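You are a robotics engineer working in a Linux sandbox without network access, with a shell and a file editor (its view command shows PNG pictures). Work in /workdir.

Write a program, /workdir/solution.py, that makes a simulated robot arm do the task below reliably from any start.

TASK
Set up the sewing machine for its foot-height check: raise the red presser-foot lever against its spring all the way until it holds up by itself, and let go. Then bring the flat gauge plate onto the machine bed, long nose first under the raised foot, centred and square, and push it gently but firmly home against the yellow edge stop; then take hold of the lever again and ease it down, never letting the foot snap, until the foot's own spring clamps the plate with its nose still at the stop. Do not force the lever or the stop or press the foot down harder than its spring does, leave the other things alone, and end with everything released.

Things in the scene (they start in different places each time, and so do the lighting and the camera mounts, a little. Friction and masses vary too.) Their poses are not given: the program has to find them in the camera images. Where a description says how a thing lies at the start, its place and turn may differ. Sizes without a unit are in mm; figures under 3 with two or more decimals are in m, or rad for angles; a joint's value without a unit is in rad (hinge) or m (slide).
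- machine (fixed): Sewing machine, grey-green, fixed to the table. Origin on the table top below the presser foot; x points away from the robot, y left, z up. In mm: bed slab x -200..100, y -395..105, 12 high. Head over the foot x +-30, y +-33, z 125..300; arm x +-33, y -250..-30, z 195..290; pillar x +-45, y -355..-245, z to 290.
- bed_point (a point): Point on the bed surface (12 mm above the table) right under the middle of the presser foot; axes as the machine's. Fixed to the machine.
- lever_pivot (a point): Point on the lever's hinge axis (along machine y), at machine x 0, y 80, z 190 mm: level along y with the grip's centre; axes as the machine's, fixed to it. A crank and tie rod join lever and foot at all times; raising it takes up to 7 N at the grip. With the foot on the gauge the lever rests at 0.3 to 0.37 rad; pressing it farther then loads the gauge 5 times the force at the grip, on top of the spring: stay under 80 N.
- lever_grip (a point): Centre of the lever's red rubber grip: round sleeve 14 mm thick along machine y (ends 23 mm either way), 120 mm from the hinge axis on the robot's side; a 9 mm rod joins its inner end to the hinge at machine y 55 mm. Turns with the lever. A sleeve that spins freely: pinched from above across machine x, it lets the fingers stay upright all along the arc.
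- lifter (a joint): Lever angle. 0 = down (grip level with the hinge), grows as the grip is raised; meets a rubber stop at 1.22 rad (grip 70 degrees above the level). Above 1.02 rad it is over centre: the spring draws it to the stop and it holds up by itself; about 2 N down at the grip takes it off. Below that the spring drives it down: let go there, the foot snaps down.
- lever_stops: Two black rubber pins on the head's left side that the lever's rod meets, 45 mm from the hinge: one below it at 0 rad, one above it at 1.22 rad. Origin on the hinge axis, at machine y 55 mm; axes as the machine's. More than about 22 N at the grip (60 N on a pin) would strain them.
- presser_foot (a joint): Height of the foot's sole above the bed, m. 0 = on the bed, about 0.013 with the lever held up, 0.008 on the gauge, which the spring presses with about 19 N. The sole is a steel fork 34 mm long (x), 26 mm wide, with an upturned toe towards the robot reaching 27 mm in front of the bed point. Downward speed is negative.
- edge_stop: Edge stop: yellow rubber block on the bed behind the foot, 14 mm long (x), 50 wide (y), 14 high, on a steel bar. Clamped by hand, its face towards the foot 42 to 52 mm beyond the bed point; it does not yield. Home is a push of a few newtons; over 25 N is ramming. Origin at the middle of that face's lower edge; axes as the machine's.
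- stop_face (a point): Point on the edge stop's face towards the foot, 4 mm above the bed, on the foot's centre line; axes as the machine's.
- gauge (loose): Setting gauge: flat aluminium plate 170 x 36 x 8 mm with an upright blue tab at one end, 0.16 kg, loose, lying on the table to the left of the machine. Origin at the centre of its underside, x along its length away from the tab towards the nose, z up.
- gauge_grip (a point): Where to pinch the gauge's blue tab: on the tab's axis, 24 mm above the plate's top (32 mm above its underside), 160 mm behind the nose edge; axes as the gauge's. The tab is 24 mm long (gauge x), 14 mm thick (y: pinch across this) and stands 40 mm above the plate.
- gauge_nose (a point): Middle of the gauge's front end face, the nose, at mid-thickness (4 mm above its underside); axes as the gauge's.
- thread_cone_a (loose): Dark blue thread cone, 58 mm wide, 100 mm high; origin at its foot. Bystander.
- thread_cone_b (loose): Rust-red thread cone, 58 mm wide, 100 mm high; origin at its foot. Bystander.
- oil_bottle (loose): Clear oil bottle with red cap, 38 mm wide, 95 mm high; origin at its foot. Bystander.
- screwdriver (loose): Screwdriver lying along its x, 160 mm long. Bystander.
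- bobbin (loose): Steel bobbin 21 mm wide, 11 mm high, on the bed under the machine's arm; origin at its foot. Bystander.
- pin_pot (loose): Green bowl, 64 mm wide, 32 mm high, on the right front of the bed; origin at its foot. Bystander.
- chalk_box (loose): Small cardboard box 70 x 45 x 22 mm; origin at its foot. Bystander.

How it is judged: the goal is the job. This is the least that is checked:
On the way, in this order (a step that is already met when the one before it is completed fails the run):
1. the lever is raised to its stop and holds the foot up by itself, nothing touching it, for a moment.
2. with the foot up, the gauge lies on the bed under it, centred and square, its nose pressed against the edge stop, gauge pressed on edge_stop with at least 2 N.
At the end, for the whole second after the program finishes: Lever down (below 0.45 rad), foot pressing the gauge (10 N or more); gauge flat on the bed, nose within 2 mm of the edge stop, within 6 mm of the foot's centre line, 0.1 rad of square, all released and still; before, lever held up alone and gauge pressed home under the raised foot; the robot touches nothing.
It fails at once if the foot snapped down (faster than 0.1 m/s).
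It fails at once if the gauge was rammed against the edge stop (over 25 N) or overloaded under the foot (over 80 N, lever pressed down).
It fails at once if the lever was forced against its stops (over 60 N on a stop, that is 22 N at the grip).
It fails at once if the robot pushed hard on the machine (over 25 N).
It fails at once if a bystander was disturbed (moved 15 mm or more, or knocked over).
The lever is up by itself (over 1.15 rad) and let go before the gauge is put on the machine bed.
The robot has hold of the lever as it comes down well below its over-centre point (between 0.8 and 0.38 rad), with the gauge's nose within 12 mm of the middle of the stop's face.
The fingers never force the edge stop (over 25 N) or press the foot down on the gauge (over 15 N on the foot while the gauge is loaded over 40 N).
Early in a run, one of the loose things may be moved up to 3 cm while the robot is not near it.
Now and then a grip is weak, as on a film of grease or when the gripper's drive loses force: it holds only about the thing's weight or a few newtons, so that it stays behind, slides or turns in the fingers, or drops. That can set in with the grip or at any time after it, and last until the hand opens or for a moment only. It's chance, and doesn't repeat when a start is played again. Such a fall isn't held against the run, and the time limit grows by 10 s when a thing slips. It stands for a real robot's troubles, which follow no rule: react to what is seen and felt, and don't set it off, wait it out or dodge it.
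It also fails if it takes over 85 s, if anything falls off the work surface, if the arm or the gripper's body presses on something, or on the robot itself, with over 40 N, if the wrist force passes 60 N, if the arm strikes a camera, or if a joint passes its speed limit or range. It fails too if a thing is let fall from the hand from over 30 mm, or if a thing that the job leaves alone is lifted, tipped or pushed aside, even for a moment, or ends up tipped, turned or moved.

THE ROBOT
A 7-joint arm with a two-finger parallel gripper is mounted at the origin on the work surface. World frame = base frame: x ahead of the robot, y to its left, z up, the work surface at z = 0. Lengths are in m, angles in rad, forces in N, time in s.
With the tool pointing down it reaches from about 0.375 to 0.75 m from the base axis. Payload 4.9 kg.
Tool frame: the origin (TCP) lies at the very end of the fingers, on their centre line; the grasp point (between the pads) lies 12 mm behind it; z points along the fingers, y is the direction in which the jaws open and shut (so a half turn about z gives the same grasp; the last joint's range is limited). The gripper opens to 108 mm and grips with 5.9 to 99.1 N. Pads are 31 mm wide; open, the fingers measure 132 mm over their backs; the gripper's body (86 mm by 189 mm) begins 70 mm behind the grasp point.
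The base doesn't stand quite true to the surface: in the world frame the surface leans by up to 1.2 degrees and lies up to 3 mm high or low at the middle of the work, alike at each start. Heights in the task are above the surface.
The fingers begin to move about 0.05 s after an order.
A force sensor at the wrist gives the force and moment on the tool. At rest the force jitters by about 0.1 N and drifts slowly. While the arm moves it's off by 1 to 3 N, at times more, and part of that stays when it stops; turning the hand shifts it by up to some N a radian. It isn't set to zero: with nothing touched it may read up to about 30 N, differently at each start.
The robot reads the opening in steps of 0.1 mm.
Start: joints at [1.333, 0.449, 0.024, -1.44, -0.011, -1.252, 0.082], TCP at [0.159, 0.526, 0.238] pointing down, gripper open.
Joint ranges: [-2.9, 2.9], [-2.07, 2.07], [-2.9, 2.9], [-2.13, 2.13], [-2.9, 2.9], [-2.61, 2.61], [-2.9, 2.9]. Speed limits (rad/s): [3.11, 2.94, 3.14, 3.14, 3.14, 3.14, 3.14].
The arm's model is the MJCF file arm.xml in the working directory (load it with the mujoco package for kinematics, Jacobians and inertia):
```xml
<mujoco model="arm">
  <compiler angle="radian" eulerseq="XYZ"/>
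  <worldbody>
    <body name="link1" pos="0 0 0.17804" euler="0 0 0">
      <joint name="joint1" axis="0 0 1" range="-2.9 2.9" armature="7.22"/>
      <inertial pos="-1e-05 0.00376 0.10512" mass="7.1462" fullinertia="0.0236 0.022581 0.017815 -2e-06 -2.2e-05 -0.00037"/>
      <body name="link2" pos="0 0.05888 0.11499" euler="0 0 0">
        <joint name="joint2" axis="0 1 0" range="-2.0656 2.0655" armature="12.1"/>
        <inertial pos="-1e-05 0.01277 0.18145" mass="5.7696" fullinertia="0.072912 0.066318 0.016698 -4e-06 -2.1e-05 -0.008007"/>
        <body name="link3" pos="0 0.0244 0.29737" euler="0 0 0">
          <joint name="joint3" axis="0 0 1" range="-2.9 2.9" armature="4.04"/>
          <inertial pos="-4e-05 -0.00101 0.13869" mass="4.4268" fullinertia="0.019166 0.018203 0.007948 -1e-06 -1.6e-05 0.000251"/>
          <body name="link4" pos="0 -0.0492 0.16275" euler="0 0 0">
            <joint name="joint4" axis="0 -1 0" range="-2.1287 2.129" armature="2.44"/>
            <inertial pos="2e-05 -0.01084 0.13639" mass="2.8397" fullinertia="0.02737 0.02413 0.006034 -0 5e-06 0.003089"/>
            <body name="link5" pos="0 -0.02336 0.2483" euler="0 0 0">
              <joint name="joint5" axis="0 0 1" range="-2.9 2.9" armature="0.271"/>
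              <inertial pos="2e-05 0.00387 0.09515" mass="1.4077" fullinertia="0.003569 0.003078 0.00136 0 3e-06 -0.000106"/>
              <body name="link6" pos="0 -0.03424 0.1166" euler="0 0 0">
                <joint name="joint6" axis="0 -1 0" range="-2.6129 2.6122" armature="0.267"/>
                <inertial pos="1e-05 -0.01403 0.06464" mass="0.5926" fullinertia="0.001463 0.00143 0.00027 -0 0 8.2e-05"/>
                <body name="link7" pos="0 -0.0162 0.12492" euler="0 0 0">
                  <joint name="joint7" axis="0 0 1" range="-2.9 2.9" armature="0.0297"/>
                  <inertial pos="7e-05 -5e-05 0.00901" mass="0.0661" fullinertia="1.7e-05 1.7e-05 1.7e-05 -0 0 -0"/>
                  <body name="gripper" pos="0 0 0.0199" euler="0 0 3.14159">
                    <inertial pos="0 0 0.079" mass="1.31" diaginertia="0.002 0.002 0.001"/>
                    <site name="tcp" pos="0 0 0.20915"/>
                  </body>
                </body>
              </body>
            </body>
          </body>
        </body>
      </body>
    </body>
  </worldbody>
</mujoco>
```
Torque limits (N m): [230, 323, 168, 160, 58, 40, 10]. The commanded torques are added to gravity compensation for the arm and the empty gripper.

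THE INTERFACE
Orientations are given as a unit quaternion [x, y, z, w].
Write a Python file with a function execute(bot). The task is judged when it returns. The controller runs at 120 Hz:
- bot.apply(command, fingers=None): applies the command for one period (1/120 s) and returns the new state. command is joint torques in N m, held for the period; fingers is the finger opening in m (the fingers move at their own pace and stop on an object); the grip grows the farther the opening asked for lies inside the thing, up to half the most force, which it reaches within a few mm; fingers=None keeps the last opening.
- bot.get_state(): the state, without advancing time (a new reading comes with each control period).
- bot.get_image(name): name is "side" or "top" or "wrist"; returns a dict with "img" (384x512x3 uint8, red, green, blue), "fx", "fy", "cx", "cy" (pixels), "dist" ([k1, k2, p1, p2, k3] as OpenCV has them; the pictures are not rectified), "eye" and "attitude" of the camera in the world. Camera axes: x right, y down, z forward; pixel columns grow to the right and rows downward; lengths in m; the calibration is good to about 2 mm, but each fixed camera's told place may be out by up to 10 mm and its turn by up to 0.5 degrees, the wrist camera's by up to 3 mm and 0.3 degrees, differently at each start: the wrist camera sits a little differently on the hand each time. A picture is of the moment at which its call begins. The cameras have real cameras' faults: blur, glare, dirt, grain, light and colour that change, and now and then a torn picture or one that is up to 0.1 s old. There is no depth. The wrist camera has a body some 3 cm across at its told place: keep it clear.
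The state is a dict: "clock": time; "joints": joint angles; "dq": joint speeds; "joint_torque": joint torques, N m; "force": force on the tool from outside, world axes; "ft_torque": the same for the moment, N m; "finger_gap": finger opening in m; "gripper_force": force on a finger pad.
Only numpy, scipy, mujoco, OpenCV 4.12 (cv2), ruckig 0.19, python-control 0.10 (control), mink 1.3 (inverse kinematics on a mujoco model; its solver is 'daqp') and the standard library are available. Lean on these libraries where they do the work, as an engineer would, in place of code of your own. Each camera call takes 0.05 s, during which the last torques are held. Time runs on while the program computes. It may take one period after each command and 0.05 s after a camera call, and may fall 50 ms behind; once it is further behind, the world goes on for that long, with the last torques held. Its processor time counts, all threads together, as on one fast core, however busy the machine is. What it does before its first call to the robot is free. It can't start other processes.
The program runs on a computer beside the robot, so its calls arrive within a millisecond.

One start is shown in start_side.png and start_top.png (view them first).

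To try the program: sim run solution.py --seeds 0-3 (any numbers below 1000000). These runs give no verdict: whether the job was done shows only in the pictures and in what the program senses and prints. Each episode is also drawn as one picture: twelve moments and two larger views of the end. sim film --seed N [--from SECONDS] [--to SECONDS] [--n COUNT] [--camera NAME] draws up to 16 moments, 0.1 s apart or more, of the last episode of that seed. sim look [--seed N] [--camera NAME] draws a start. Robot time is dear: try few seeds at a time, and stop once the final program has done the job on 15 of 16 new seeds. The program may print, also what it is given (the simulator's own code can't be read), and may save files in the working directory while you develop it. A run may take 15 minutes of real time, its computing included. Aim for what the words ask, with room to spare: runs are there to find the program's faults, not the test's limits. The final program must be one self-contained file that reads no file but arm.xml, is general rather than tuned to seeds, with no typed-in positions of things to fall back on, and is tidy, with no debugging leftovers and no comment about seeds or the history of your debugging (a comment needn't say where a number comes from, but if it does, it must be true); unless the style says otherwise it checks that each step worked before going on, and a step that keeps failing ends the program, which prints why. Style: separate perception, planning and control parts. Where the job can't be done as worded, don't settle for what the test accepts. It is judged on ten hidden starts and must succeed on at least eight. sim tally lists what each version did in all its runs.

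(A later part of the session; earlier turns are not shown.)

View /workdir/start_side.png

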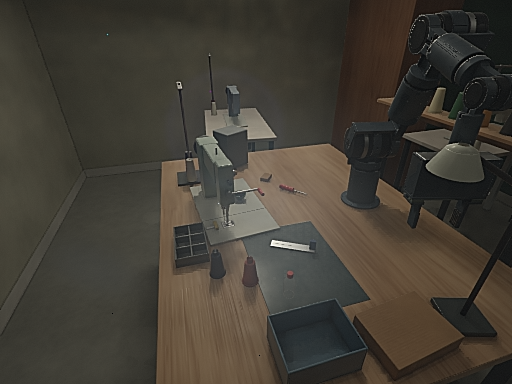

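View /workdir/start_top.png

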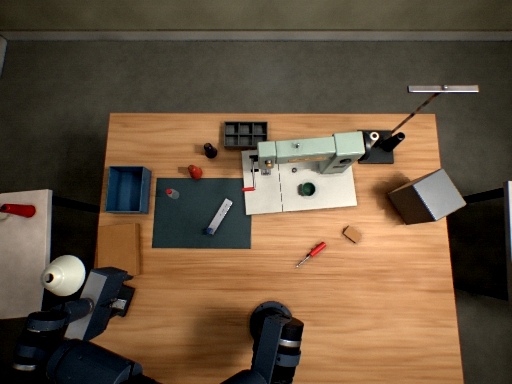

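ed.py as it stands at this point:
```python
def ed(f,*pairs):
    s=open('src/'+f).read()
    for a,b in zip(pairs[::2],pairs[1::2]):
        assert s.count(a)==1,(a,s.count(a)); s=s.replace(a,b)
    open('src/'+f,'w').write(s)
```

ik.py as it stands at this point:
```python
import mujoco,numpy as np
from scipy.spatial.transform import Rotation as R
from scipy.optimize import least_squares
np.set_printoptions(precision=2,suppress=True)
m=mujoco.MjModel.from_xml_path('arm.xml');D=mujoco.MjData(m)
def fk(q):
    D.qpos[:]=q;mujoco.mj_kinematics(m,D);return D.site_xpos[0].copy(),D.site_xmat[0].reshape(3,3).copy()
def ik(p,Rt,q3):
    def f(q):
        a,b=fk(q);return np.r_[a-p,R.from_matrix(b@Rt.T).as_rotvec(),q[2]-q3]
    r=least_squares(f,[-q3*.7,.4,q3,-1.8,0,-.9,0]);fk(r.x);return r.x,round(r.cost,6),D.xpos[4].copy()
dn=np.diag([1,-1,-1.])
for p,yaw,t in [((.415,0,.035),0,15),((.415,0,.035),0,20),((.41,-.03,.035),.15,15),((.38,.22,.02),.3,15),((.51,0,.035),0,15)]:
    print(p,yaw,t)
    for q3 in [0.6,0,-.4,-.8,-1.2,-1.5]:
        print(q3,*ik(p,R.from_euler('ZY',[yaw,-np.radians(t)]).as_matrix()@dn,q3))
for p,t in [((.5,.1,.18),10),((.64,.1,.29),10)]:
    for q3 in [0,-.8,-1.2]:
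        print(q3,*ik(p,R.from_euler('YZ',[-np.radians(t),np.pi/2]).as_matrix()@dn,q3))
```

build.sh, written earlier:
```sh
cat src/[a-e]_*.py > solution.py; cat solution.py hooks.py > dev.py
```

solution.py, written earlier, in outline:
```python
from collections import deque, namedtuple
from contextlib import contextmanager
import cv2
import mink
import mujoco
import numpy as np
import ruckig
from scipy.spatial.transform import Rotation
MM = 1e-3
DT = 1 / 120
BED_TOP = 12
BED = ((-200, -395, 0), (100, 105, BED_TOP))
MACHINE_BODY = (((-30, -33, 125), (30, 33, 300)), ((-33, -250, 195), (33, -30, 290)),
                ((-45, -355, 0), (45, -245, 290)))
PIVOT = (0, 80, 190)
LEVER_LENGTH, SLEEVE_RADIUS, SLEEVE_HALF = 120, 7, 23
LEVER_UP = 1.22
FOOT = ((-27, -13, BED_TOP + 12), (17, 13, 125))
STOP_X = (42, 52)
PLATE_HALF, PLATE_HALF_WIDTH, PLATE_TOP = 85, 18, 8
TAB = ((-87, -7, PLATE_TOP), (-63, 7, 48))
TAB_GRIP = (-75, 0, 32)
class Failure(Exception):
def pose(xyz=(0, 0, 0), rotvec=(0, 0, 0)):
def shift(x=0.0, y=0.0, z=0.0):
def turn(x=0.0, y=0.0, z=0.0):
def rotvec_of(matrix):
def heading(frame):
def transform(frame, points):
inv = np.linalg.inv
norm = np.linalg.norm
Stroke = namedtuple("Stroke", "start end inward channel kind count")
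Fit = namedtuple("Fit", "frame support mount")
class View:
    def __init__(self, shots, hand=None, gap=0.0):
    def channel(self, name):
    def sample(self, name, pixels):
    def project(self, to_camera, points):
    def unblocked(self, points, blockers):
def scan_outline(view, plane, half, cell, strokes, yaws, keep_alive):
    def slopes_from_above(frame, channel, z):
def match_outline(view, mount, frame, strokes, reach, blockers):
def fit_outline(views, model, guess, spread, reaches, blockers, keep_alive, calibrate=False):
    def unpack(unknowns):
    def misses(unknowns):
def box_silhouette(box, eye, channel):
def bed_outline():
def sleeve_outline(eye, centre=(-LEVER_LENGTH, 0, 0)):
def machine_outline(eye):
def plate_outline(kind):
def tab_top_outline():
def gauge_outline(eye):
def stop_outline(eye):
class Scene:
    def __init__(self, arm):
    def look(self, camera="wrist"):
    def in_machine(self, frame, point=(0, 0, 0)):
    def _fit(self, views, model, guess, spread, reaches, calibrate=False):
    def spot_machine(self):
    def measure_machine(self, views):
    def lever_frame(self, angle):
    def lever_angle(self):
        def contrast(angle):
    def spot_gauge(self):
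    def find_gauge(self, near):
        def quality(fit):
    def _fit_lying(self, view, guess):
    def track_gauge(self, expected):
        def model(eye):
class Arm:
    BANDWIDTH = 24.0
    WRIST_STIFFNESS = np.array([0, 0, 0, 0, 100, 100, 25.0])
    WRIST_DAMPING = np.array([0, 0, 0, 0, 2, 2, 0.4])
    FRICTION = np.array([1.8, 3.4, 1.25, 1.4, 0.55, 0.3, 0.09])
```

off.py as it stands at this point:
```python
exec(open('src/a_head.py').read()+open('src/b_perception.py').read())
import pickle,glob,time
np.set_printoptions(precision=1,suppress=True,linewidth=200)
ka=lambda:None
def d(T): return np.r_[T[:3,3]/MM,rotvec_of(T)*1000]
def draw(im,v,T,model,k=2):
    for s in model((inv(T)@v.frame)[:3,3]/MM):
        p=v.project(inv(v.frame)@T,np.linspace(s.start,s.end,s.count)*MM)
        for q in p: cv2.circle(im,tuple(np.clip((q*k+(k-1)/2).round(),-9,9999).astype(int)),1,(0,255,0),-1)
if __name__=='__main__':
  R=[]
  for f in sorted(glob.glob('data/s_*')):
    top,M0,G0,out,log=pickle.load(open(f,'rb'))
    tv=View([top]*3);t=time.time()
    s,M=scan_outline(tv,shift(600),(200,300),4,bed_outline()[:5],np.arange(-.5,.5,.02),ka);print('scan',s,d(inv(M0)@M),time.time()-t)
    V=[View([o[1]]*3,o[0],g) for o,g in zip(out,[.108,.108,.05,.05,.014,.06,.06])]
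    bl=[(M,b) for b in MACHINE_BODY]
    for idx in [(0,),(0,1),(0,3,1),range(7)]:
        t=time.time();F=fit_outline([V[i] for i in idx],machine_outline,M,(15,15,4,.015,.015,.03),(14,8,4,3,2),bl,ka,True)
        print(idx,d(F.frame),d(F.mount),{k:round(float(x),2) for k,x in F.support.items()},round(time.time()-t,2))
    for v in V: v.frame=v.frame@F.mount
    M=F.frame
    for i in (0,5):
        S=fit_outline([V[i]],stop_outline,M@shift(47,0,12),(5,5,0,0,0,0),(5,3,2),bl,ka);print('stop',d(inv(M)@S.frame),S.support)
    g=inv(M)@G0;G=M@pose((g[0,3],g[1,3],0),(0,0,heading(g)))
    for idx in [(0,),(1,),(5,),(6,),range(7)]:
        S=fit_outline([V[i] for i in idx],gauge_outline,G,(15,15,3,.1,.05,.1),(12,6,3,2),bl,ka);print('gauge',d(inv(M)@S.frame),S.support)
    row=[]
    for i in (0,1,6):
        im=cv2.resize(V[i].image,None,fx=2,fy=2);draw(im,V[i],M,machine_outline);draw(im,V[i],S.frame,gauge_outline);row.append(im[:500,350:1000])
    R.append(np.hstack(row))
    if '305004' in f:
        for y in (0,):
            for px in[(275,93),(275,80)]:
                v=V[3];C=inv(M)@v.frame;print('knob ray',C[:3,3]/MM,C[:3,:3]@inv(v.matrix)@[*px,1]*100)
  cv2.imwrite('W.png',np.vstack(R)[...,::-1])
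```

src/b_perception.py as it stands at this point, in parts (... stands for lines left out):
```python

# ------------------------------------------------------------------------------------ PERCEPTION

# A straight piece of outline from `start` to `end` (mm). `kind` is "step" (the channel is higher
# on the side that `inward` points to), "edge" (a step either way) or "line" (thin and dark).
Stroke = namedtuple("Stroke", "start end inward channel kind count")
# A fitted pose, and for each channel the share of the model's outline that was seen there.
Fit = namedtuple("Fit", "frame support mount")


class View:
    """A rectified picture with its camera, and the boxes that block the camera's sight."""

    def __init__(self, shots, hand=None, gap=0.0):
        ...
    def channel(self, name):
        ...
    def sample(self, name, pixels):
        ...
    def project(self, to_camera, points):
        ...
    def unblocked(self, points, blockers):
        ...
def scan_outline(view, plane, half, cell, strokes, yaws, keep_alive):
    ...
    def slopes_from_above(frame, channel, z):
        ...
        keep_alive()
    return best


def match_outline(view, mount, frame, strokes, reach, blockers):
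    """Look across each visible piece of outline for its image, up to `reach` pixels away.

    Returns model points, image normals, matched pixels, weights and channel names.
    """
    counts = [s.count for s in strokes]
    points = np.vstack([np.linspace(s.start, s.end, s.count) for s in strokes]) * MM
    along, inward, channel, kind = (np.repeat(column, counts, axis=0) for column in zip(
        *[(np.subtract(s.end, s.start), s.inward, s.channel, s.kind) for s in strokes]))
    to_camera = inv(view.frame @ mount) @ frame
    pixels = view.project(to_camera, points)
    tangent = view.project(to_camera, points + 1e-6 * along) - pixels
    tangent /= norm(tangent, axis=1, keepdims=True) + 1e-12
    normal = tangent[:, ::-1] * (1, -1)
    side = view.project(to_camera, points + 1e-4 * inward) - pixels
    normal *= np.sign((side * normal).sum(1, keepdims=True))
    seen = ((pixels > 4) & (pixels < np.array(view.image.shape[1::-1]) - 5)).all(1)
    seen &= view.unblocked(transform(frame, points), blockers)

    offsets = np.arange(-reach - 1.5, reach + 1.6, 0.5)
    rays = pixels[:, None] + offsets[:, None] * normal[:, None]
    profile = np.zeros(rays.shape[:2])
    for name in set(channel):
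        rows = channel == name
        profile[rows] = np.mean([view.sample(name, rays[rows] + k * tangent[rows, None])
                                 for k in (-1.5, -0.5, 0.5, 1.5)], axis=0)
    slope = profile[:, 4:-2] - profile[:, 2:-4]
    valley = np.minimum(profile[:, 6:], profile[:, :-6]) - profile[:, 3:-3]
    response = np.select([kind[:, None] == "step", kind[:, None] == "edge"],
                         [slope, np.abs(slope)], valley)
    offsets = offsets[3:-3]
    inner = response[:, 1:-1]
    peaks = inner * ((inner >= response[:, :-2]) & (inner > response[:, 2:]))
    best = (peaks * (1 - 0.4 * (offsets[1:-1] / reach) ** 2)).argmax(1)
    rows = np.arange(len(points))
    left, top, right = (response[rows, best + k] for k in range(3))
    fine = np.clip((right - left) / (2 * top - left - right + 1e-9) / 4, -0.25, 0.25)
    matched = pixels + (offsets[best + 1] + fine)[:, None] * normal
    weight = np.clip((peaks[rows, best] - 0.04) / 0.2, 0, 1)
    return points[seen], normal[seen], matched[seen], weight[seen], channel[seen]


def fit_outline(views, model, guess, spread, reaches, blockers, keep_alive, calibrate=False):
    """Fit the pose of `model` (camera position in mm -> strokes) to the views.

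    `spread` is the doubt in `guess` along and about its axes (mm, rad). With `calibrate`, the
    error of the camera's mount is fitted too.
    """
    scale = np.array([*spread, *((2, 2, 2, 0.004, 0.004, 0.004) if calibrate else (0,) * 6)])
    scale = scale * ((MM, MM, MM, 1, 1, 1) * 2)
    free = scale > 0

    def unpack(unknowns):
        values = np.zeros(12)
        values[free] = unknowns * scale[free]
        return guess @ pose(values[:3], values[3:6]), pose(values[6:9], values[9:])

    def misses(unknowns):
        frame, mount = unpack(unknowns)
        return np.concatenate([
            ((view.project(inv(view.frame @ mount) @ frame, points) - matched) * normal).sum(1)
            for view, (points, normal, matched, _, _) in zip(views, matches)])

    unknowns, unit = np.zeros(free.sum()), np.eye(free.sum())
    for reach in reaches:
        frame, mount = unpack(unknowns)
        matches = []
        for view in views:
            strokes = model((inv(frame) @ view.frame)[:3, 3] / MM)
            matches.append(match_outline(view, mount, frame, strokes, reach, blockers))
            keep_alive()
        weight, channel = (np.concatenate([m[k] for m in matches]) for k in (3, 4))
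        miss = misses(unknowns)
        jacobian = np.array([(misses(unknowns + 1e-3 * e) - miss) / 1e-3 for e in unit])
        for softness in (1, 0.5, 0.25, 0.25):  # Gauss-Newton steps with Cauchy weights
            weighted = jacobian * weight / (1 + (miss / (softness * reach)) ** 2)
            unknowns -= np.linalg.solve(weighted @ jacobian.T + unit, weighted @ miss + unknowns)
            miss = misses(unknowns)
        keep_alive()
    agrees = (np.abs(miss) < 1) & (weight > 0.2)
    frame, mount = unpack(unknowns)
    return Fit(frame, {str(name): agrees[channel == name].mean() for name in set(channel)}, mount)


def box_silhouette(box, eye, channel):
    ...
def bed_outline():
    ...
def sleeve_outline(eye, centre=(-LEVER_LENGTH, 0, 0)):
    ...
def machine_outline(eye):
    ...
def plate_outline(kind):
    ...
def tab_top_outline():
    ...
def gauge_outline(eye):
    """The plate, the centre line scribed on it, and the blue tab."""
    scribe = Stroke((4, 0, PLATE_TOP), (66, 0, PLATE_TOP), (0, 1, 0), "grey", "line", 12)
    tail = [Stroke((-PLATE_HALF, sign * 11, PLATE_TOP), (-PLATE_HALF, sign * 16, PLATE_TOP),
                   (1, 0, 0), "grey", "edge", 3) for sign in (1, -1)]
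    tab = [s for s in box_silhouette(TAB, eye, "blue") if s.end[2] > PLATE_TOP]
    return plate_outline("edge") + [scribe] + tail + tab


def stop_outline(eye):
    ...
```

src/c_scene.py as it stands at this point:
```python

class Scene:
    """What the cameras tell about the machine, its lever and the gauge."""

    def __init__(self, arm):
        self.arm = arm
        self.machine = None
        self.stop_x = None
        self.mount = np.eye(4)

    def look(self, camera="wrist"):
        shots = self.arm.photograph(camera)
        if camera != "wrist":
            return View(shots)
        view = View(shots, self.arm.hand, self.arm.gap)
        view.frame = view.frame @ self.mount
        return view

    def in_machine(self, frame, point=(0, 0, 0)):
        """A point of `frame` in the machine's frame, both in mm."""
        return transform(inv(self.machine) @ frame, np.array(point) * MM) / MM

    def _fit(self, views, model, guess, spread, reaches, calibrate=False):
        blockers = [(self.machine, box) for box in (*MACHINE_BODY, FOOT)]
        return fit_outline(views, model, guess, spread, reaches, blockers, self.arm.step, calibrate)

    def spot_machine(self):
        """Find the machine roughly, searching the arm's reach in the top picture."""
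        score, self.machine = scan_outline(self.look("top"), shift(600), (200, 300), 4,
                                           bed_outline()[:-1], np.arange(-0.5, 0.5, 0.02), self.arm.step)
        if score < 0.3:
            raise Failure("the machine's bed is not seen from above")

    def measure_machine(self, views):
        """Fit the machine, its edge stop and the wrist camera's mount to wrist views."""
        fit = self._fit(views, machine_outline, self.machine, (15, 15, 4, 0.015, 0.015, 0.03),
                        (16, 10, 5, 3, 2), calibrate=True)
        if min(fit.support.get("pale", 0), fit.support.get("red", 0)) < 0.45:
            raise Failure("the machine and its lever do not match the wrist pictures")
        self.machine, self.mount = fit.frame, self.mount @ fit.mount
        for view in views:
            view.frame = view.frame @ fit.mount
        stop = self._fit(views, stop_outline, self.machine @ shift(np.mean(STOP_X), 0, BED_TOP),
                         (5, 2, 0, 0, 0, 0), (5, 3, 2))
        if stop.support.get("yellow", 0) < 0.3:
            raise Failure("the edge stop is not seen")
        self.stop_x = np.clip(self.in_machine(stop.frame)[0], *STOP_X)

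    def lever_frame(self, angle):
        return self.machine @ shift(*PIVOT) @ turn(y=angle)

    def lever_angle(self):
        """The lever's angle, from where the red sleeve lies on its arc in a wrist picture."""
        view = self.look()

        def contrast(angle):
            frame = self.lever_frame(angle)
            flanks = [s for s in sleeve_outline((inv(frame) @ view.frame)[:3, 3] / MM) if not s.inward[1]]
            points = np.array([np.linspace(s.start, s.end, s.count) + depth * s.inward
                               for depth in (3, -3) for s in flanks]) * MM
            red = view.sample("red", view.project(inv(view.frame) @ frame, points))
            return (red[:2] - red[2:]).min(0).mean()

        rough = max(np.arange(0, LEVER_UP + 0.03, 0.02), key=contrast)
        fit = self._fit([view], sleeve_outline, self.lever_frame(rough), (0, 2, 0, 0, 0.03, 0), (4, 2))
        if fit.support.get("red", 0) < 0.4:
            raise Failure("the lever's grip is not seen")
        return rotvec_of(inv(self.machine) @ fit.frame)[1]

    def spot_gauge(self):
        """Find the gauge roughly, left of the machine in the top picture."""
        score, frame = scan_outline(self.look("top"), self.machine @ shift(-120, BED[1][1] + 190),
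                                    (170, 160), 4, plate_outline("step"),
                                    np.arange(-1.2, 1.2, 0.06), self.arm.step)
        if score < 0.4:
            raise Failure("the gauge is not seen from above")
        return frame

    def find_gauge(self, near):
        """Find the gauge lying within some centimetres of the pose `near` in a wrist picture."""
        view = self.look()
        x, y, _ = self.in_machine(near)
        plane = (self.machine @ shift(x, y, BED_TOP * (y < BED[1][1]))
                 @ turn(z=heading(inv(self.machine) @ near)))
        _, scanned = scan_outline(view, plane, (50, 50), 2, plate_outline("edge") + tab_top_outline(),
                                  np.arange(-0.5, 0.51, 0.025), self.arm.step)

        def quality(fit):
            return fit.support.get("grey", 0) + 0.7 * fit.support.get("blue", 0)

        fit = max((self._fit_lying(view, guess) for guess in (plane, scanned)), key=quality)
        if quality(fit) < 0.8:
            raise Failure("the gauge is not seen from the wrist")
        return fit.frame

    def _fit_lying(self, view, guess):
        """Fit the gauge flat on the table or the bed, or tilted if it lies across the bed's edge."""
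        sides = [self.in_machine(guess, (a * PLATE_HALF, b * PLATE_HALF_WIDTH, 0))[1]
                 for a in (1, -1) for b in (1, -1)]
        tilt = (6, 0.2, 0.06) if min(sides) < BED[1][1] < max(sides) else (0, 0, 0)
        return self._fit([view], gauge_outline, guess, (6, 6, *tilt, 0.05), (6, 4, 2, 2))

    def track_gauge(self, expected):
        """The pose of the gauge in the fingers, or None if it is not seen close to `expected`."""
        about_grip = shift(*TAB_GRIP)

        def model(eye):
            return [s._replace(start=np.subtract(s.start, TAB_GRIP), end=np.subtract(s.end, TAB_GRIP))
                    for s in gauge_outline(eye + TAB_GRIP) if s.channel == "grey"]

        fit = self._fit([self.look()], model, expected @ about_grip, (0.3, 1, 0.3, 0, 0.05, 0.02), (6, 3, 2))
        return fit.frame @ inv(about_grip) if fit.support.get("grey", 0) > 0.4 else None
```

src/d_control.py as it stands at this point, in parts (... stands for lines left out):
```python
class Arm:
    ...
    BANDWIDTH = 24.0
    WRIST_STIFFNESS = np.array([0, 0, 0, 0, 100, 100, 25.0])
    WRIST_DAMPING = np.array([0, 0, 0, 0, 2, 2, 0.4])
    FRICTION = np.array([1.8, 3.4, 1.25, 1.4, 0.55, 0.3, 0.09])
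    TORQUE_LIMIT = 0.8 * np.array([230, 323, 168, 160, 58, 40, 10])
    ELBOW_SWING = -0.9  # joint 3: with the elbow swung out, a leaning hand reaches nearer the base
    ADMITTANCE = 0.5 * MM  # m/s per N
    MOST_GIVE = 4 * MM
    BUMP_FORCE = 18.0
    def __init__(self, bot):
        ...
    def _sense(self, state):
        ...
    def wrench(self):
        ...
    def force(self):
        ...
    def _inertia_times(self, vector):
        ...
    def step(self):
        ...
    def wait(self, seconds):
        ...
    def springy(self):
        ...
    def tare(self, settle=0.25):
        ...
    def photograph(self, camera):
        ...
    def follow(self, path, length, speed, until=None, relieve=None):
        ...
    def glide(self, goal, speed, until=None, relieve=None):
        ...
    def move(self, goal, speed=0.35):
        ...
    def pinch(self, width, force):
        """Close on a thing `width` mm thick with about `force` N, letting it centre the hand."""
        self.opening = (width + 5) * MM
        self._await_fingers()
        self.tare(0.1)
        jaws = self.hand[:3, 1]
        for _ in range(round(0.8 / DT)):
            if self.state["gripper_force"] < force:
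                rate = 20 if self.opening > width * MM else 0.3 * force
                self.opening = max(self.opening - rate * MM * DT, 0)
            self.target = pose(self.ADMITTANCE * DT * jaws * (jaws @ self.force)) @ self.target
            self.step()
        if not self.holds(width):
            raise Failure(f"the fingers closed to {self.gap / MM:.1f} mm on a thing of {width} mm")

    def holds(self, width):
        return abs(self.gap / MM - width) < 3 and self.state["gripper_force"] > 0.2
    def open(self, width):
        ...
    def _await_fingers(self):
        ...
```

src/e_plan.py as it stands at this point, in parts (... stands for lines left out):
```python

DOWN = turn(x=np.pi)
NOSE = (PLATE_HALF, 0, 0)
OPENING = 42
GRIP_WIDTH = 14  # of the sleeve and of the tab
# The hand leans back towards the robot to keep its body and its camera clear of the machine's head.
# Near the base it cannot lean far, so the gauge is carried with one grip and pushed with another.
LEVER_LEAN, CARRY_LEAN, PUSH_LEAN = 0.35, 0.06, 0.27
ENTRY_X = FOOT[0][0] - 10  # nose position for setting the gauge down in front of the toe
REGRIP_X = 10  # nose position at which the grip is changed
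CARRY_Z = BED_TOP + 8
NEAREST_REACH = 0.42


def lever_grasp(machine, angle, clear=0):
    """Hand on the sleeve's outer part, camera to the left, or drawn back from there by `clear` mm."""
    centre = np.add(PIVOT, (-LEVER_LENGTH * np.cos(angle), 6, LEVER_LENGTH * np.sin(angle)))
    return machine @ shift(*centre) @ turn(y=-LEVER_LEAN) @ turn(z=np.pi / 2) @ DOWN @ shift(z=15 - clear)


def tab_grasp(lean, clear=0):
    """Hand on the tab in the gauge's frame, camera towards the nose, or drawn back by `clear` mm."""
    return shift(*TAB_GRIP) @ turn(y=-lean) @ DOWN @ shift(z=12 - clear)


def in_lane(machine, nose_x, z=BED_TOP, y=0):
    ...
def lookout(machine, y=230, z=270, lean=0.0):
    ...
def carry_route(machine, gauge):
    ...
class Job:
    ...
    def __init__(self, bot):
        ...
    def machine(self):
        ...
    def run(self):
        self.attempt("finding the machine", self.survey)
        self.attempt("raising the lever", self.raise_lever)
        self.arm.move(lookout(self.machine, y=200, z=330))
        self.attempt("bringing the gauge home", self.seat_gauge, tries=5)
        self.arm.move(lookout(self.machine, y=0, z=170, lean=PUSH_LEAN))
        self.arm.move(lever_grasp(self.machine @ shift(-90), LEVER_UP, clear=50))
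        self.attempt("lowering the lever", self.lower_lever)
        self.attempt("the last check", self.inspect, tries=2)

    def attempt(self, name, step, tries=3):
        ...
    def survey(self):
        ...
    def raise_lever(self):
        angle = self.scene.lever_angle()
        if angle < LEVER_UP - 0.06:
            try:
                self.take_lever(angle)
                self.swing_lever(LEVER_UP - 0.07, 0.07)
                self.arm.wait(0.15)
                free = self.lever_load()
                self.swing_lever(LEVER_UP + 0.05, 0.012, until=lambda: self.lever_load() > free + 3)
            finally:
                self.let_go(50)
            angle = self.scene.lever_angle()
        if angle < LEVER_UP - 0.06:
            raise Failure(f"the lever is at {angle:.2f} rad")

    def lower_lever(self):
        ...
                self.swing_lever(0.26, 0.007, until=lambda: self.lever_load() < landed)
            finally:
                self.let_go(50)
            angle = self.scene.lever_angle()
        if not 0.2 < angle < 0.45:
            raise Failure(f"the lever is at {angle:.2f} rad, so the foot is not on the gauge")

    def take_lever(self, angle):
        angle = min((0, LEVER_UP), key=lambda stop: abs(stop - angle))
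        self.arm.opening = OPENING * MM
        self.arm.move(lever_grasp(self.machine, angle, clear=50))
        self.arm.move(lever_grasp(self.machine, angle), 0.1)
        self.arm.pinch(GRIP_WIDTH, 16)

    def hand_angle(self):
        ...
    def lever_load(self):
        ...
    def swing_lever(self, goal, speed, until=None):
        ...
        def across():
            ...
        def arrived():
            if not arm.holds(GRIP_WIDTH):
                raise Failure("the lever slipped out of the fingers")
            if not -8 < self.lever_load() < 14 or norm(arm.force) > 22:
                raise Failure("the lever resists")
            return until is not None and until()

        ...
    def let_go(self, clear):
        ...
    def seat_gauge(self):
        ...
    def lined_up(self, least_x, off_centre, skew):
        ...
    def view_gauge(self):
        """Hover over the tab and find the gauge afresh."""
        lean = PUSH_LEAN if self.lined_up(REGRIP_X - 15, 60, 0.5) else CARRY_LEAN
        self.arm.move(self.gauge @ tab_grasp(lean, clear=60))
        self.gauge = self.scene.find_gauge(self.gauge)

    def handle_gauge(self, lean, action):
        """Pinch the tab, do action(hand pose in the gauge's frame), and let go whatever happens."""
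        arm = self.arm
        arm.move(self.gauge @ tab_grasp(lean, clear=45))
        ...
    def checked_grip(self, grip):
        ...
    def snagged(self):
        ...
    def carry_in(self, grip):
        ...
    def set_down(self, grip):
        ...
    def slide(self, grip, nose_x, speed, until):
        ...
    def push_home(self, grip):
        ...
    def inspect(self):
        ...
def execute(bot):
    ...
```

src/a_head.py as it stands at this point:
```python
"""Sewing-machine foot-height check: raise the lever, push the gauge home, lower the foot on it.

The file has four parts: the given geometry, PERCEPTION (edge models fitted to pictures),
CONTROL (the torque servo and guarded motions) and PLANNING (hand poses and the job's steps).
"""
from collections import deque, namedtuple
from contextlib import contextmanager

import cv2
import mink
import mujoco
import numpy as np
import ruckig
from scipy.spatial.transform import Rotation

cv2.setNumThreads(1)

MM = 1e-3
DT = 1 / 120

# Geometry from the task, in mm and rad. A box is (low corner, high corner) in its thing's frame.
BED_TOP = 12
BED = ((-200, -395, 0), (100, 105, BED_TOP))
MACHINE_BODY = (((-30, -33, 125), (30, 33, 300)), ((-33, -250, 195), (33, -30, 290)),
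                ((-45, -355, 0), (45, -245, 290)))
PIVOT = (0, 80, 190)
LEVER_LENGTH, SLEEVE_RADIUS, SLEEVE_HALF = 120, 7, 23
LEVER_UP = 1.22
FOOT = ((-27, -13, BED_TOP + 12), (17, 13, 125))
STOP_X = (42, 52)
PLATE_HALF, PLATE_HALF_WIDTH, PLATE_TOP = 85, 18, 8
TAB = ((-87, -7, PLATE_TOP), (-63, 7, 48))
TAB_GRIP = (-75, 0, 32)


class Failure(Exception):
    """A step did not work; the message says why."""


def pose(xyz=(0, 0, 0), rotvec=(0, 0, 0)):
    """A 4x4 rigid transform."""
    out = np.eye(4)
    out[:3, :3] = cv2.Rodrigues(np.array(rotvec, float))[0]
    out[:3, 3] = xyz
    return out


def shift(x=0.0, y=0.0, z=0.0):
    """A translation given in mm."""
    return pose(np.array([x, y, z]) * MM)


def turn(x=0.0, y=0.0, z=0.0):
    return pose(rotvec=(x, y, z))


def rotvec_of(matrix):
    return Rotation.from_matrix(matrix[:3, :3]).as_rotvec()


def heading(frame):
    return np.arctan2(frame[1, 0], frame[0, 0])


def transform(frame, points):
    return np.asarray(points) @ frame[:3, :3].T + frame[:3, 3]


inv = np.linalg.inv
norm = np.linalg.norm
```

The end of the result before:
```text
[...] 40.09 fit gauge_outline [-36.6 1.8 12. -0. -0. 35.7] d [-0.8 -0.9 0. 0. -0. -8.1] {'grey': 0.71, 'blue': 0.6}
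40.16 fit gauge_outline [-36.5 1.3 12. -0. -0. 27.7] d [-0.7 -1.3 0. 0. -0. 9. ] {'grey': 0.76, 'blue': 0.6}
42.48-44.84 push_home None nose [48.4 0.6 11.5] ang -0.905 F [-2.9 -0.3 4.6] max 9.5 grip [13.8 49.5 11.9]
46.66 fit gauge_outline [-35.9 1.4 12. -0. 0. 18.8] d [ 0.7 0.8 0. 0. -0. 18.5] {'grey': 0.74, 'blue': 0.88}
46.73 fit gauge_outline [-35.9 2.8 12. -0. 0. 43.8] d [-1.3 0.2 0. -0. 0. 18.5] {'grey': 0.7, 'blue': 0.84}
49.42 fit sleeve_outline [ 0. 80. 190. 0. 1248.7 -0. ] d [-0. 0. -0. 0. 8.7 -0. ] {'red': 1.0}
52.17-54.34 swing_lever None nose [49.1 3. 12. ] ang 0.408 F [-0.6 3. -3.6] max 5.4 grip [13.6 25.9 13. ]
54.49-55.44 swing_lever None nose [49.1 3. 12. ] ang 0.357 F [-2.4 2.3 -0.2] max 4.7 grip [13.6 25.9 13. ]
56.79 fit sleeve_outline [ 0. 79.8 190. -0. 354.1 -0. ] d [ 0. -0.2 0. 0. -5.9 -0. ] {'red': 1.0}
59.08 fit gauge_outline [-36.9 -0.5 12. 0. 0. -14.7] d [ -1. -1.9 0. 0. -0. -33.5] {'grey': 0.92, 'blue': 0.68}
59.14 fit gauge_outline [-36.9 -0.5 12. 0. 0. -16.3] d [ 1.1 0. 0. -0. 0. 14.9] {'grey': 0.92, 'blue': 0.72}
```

```bash
cd /workdir; cat > home.py <<'E'
import sys
from off import *
R=[]
for k in sys.argv[1:]:
    L,F=pickle.load(open(f'data/r_{k}.pkl','rb'))
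    G=[f for f in F if f['name']=='gauge_outline'];G=[max(G[i:i+2],key=lambda f:f['support'].get('grey',0)+.7*f['support'].get('blue',0)) for i in range(0,len(G),2)]
    T=[]
    for f,box in ((G[0],(0,250,150,400)),(G[1],(50,210,190,350)),(G[2],(70,210,200,340)),(G[-1],(30,160,320,450))):
        im,fr,K,b=f['views'][0];v=View.__new__(View);v.frame=fr;v.matrix=K
        im=np.clip(im*(235/np.percentile(im[box[0]:box[1],box[2]:box[3]],97)),0,255).astype(np.uint8)
        im=cv2.resize(im,None,fx=3,fy=3,interpolation=cv2.INTER_CUBIC);draw(im,v,f['frame'],gauge_outline,3)
        T.append(cv2.resize(im[3*box[0]:3*box[1],3*box[2]:3*box[3]],(450,450)))
    R.append(np.hstack(T))
cv2.imwrite('W.png',np.vstack(R)[...,::-1])
E
python home.py 32946 18118 1639 33300
```

View /workdir/W.png

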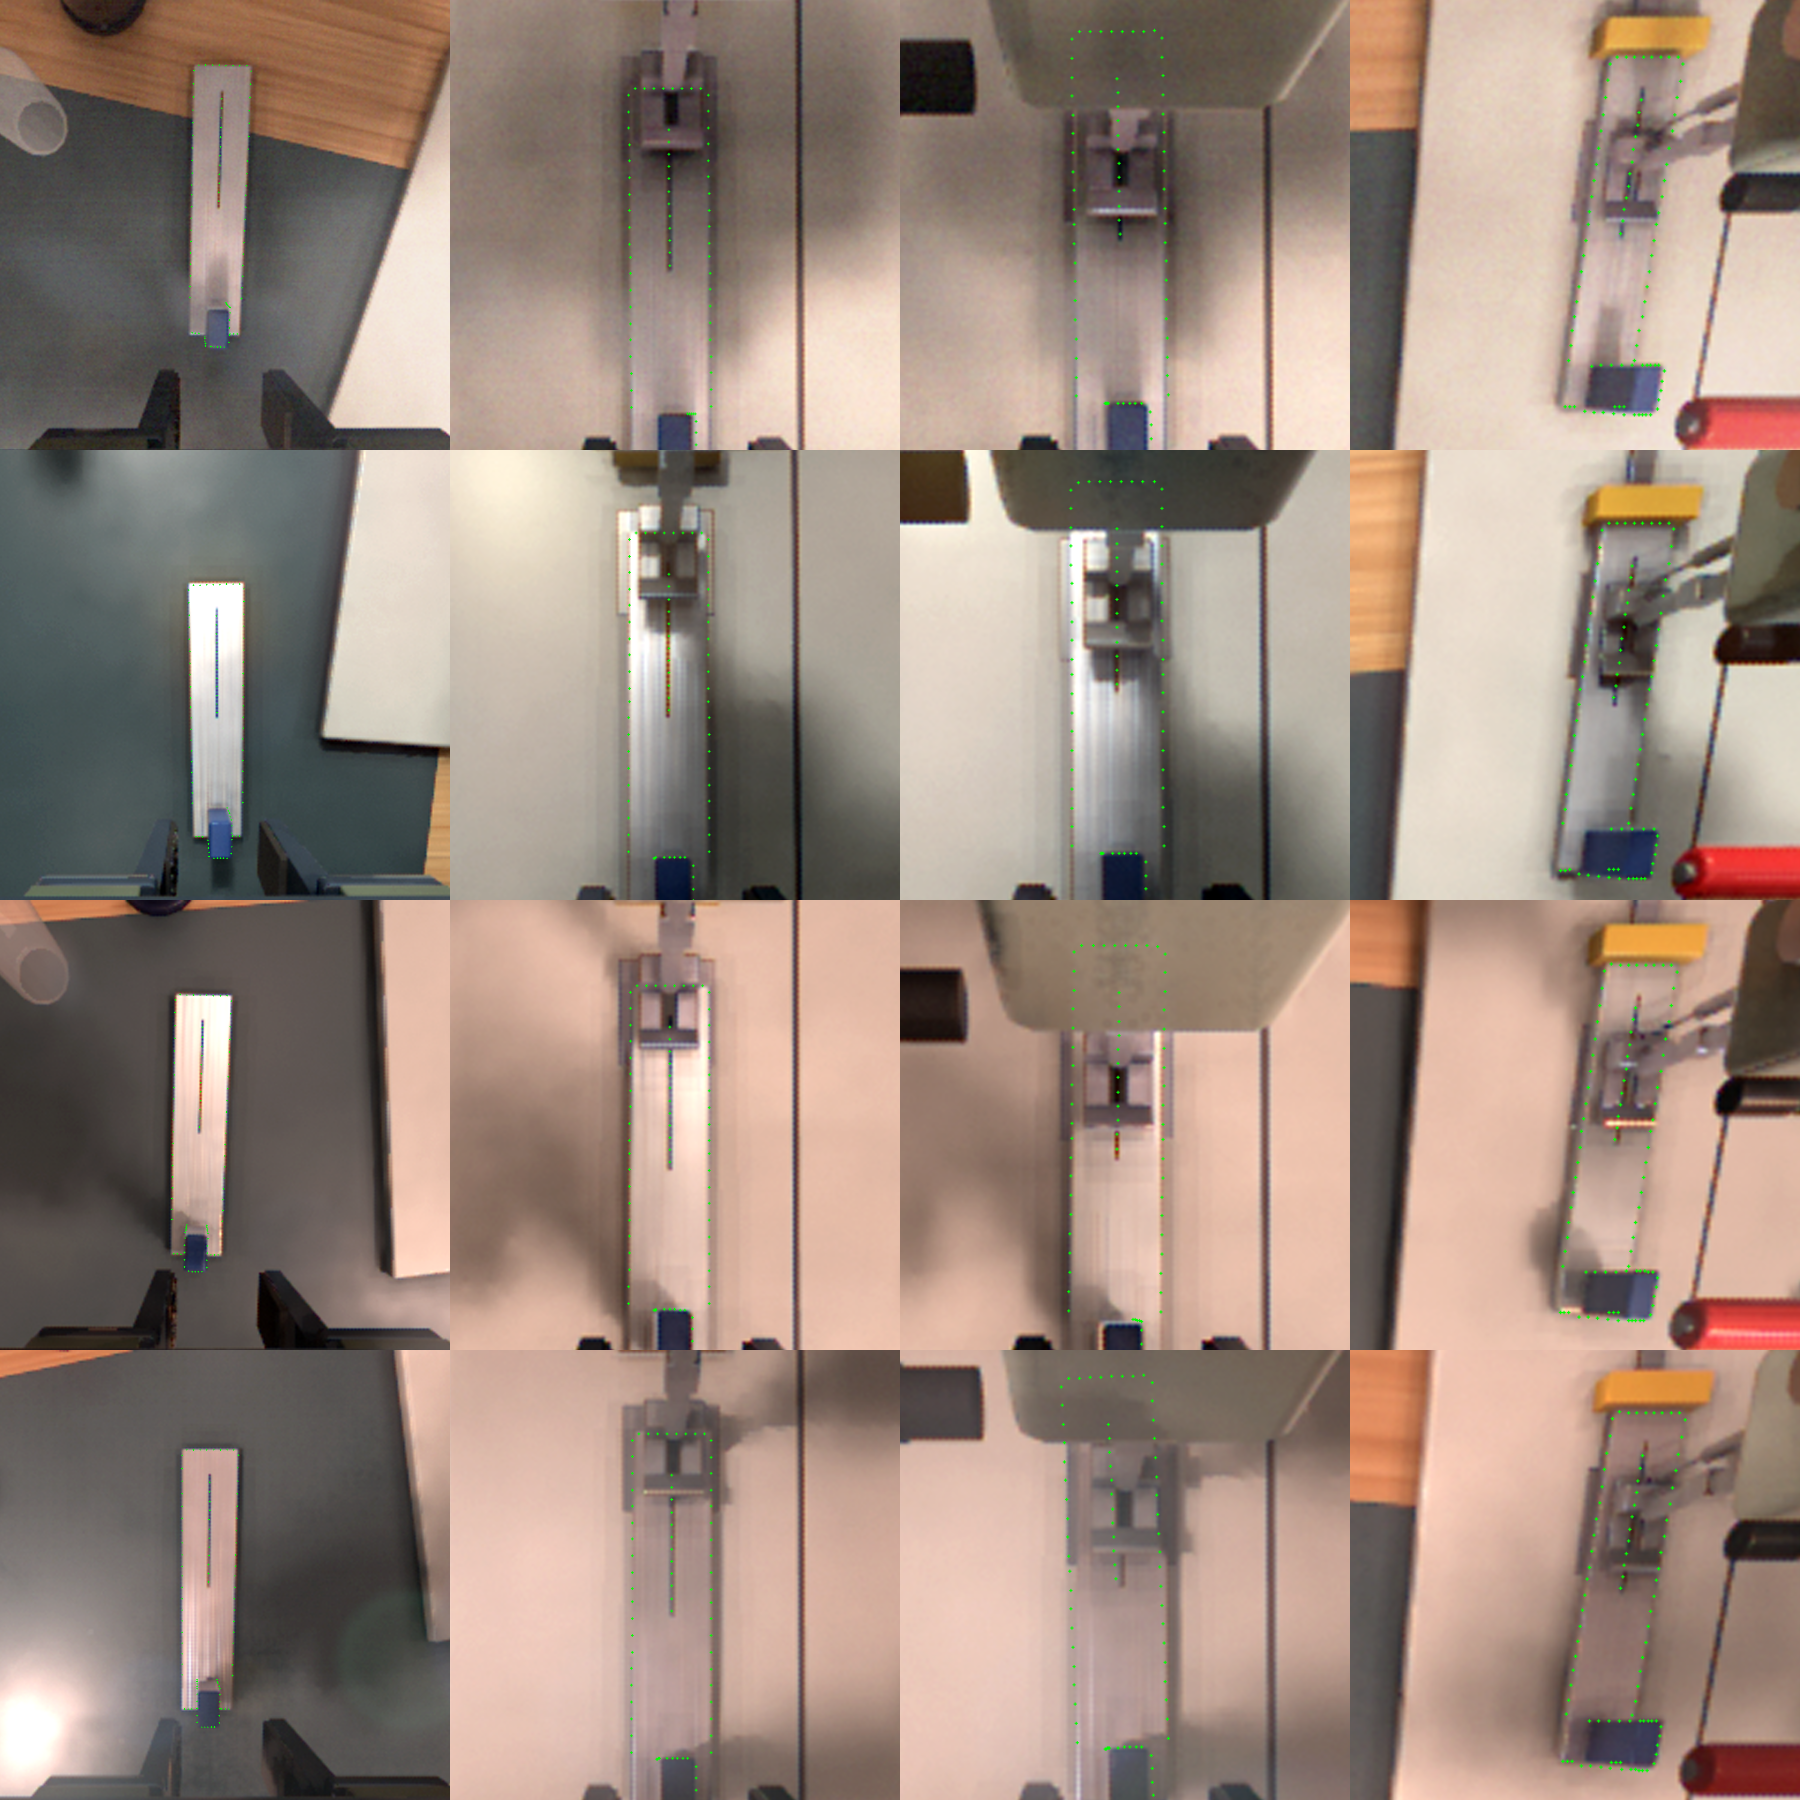

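```bash
cd /workdir; python - <<'E'
from ed import ed
ed('b_perception.py','''    return points[seen], normal[seen], matched[seen], weight[seen], channel[seen]''',
'''    group = np.where(kind == "line", kind, channel)
    return points[seen], normal[seen], matched[seen], weight[seen], group[seen]''',
'weights and channel names.','weights and the points\' groups.',
'weight, channel = (np','weight, group = (np',
'agrees[channel == name].mean() for name in set(channel)','agrees[group == name].mean() for name in set(group)',
"# A fitted pose, and for each channel the share of the model's outline that was seen there.",
"# A fitted pose, the share of the outline that was seen there in each group (a channel's name, or\n# \"line\"), and the fitted error of the camera's mount.",
'''    scribe = Stroke((4, 0, PLATE_TOP), (66, 0, PLATE_TOP), (0, 1, 0), "grey", "line", 12)
''','''    scribe = [Stroke((a, 0, PLATE_TOP), (b, 0, PLATE_TOP), (0, 1, 0), "grey", "line", 10)
              for a, b in ((1, 6), (10, 66))]  # sampled densely where the foot never hides it
''','+ [scribe] +','+ scribe +')
s=open('src/c_scene.py').read()
a=s.index('    def find_gauge');b=s.index('        """Fit the gauge flat')
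ed('c_scene.py',s[a:b],'''    def find_gauge(self, near, doubt=50):
        """Find the gauge lying within `doubt` mm of the pose `near` in a wrist picture."""
        view = self.look()
        plane = self._laid_down(near)
        _, scanned = scan_outline(view, plane, (doubt, doubt), 2, plate_outline("edge") + tab_top_outline(),
                                  np.arange(-doubt, doubt + 1, 2.5) / 100, self.arm.step)

        def quality(fit):
            return sum(share * fit.support.get(group, 0)
                       for group, share in (("grey", 0.45), ("line", 0.25), ("blue", 0.3)))

        fit = max((self._fit_lying(view, guess, reaches) for guess in (plane, self._laid_down(scanned))
                   for reaches in ((2, 2, 2), (6, 4, 2, 2))), key=quality)
        if quality(fit) < 0.5:
            raise Failure("the gauge is not seen from the wrist")
        return fit.frame

    def _laid_down(self, frame):
        """The level pose on the table or the bed right under `frame`."""
        x, y, _ = self.in_machine(frame)
        return (self.machine @ shift(x, y, BED_TOP * (y < BED_LEFT))
                @ turn(z=heading(inv(self.machine) @ frame)))

    def _fit_lying(self, view, guess, reaches):
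''','0.05), (6, 4, 2, 2))','0.05), reaches)',
'''if fit.support.get("grey", 0) > 0.4 else None''','''if sum(fit.support.values()) > 0.8 else None''')
ed('d_control.py','with about `force` N','with at least `force` N','''on a thing of {width} mm")
''','''on a thing of {width} mm")
        if self.state["gripper_force"] < 0.9 * force:
            raise Failure(f"the grip is weak ({self.state['gripper_force']:.0f} N)")
''')
ed('e_plan.py','0.35, 0.06, 0.27','0.35, 0.14, 0.27','GRIP_WIDTH, 16)','GRIP_WIDTH, 11)',
'lever_grasp(self.machine @ shift(-90), LEVER_UP, clear=50)','lever_overview(self.machine)',
'def tab_grasp(','''def lever_overview(machine):
    """A hand pose from which the fingers hide no part of the sleeve's arc."""
    return lever_grasp(machine @ shift(-90, -45), LEVER_UP, clear=50)


def tab_grasp(''',
'            if not arm.holds(GRIP_WIDTH):\n                raise Failure("the lever','            if arm.gap < GRIP_WIDTH * MM / 2:\n                raise Failure("the lever',
'    def take_lever(','''    def view_lever(self):
        """The lever's angle as seen from here or, failing that, from farther back."""
        try:
            return self.scene.LA()
        except Failure:
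            self.arm.move(lever_overview(self.machine))
            return self.scene.LA()

    def take_lever(''',
'''        """Hover over the tab and find the gauge afresh."""
''','''        """Hover over the tab and find the gauge afresh, from higher up if it has strayed."""
''','''clear=60))
        self.gauge = self.scene.find_gauge(self.gauge)
''','''clear=60))
        try:
            self.gauge = self.scene.find_gauge(self.gauge)
        except Failure:
            self.arm.move(self.gauge @ tab_grasp(lean, clear=140))
            self.gauge = self.scene.find_gauge(self.gauge, doubt=100)
''')
s=open('src/e_plan.py').read().replace('self.scene.lever_angle()','self.view_lever()').replace('.LA()','.lever_angle()').replace('BED[1][1]','BED_LEFT');open('src/e_plan.py','w').write(s)
s=open('src/c_scene.py').read().replace('BED[1][1]','BED_LEFT');open('src/c_scene.py','w').write(s)
ed('a_head.py','BED_TOP = 12','BED_LEFT, BED_TOP = 105, 12','(100, 105, BED_TOP)','(100, BED_LEFT, BED_TOP)')
E
sh build.sh
cat > t2.py <<'E'
from solution import *
import pickle,glob,time
np.set_printoptions(precision=1,suppress=True,linewidth=200)
class A: step=staticmethod(lambda:None)
rng=np.random.default_rng(0)
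for fn in glob.glob('data/r_*.pkl'):
    L,F=pickle.load(open(fn,'rb'));print(fn)
    for f in [f for f in F if f['name']=='gauge_outline'][::2]:
        v=View.__new__(View);v.image,v.frame,v.matrix,v.blockers=f['views'][0];v._channels={}
        s=Scene(A);s.machine=f['M'];s.look=lambda:v
        t=time.time();g=s.find_gauge(f['guess']);t=time.time()-t;n=s.in_machine(g,NOSE);E=[]
        for i in range(8):
            k=[3,25][i%2]
            try:E.append(norm(s.in_machine(s.find_gauge(g@shift(*rng.uniform(-k,k,2))@turn(z=rng.uniform(-k,k)/100)),NOSE)-n))
            except Failure:E.append(99)
        print(round(f['t'],1),n[:2],round(heading(inv(s.machine)@g),3),np.array(E),round(t,2))
E
python t2.py
sed -i '/^for p,yaw/,$d' ik.py; cat >> ik.py <<'E'
for p,yaw,t in [((.385,0,.04),0,.14),((.385,-.05,.04),-.15,.14),((.385,.1,.04),.15,.14),((.43,0,.032),0,.27),((.415,0,.09),0,.27),((.35,.2,.02),.4,.14),((.35,.14,.04),.15,.14),((.36,0,.17),0,.14)]:
    print(p,t,*ik(p,R.from_euler('ZY',[yaw,-t]).as_matrix()@dn,-.9))
E
python ik.py
```

```text
data/r_32946.pkl
18.2 [ 53.7 238.7] 0.232 [0.  0.  0.  0.  0.  0.  0.1 0. ] 0.07
31.5 [8.2 1. ] 0.007 [0.  0.7 0.3 0.  0.  0.  0.  0. ] 0.07
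39.3 [51.6  0.9] 0.013 [0.1 0.2 0.1 0.1 0.1 0.3 0.2 0.1] 0.08
51.8 [51.8 -1.6] -0.004 [0.  0.1 0.  0.  0.1 0.  0.1 0.1] 0.07
data/r_1639.pkl
18.1 [  2.9 215.6] -0.158 [0. 0. 0. 0. 0. 0. 0. 0.] 0.07
31.6 [ 9.6 -0.4] -0.002 [0.3 0.  0.  0.  0.6 0.2 0.  0. ] 0.07
40.0 [51.2 -0.5] -0.011 [0.1 0.  0.1 0.1 0.  0.  0.  0.1] 0.08
47.5 [51.   0.5] -0.009 [0.1 0.1 0.1 0.2 0.2 0.2 0.1 0.3] 0.06
54.4 [50.8  1.1] -0.002 [0.  0.1 0.1 0.3 0.1 0.  0.1 0.1] 0.06
66.8 [50.  -0.2] -0.004 [1.1 0.2 1.  3.8 1.  0.7 0.1 0.2] 0.06
data/r_18118.pkl
18.4 [-106.9  185.2] 0.089 [0. 0. 0. 0. 0. 0. 0. 0.] 0.06
30.3 [10.5 -0.4] -0.004 [0.  0.  0.1 0.  0.  0.1 0.  0. ] 0.06
37.8 [44.5  0.3] 0.002 [0.  0.1 0.2 0.  0.2 0.  0.  0. ] 0.07
50.3 [44.7 -0.1] 0.004 [0.  0.  0.1 0.  0.1 0.  0.1 0.1] 0.08
data/r_34080.pkl
18.5 [-82.1 243. ] 0.114 [0. 0. 0. 0. 0. 0. 0. 0.] 0.07
26.4 [-54.9 143.1] -0.002 [0. 0. 0. 0. 0. 0. 0. 0.] 0.07
38.6 [9.3 0.2] 0.002 [0.1 0.  0.  0.  0.  0.  0.  0. ] 0.07
46.5 [50.5  0.3] 0.005 [0.1 0.1 0.1 0.  0.  0.  0.  0. ] 0.07
59.2 [50.5 -1.4] -0.008 [0.6 0.7 0.2 0.7 0.5 0.8 0.6 0.3] 0.07
data/r_33300.pkl
18.3 [-45.4 226. ] -0.239 [0. 0. 0. 0. 0. 0. 0. 0.] 0.07
31.4 [ 8.9 -0.4] -0.004 [0.  0.1 0.  0.1 0.1 0.  0.  0.1] 0.07
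38.9 [49.2 -0. ] -0.004 [0.1 0.2 0.  0.3 0.  0.2 0.1 0.2] 0.07
40.1 [48.5  0.4] -0.0 [0.7 0.1 0.2 0.2 0.3 0.2 0.5 0.1] 0.07
46.7 [49.1 -0.5] -0.01 [0.2 0.1 0.1 0.1 0.1 0.2 0.2 0.1] 0.07
59.1 [48.1 -2.1] -0.015 [0.2 0.1 0.1 0.1 0.1 0.2 0.1 0.1] 0.07
(0.385, 0, 0.04) 0.14 [ 0.69  0.79 -0.9  -2.05  1.08 -0.68 -0.91] 0.0 [0.2  0.23 0.64]
(0.385, -0.05, 0.04) 0.14 [ 0.56  0.79 -0.9  -2.04  1.08 -0.68 -0.88] 0.0 [0.23 0.21 0.64]
(0.385, 0.1, 0.04) 0.14 [ 0.95  0.81 -0.9  -2.02  1.06 -0.68 -0.76] 0.0 [0.13 0.28 0.64]
(0.43, 0, 0.032) 0.27 [ 0.66  0.82 -0.9  -2.05  1.32 -0.62 -1.13] 0.0 [0.21 0.23 0.63]
(0.415, 0, 0.09) 0.27 [ 0.74  0.63 -0.9  -2.06  0.99 -0.58 -0.81] 0.0 [0.14 0.2  0.69]
(0.35, 0.2, 0.02) 0.14 [ 1.2   0.87 -0.9  -2.01  1.15 -0.69 -0.83] 0.0 [0.07 0.32 0.62]
(0.35, 0.14, 0.04) 0.14 [ 1.11  0.78 -0.9  -2.07  1.05 -0.64 -0.63] 0.0 [0.08 0.29 0.65]
(0.36, 0, 0.17) 0.14 [ 0.89  0.36 -0.9  -2.03  0.39 -0.78 -0.23] 0.0 [0.04 0.13 0.74]
```

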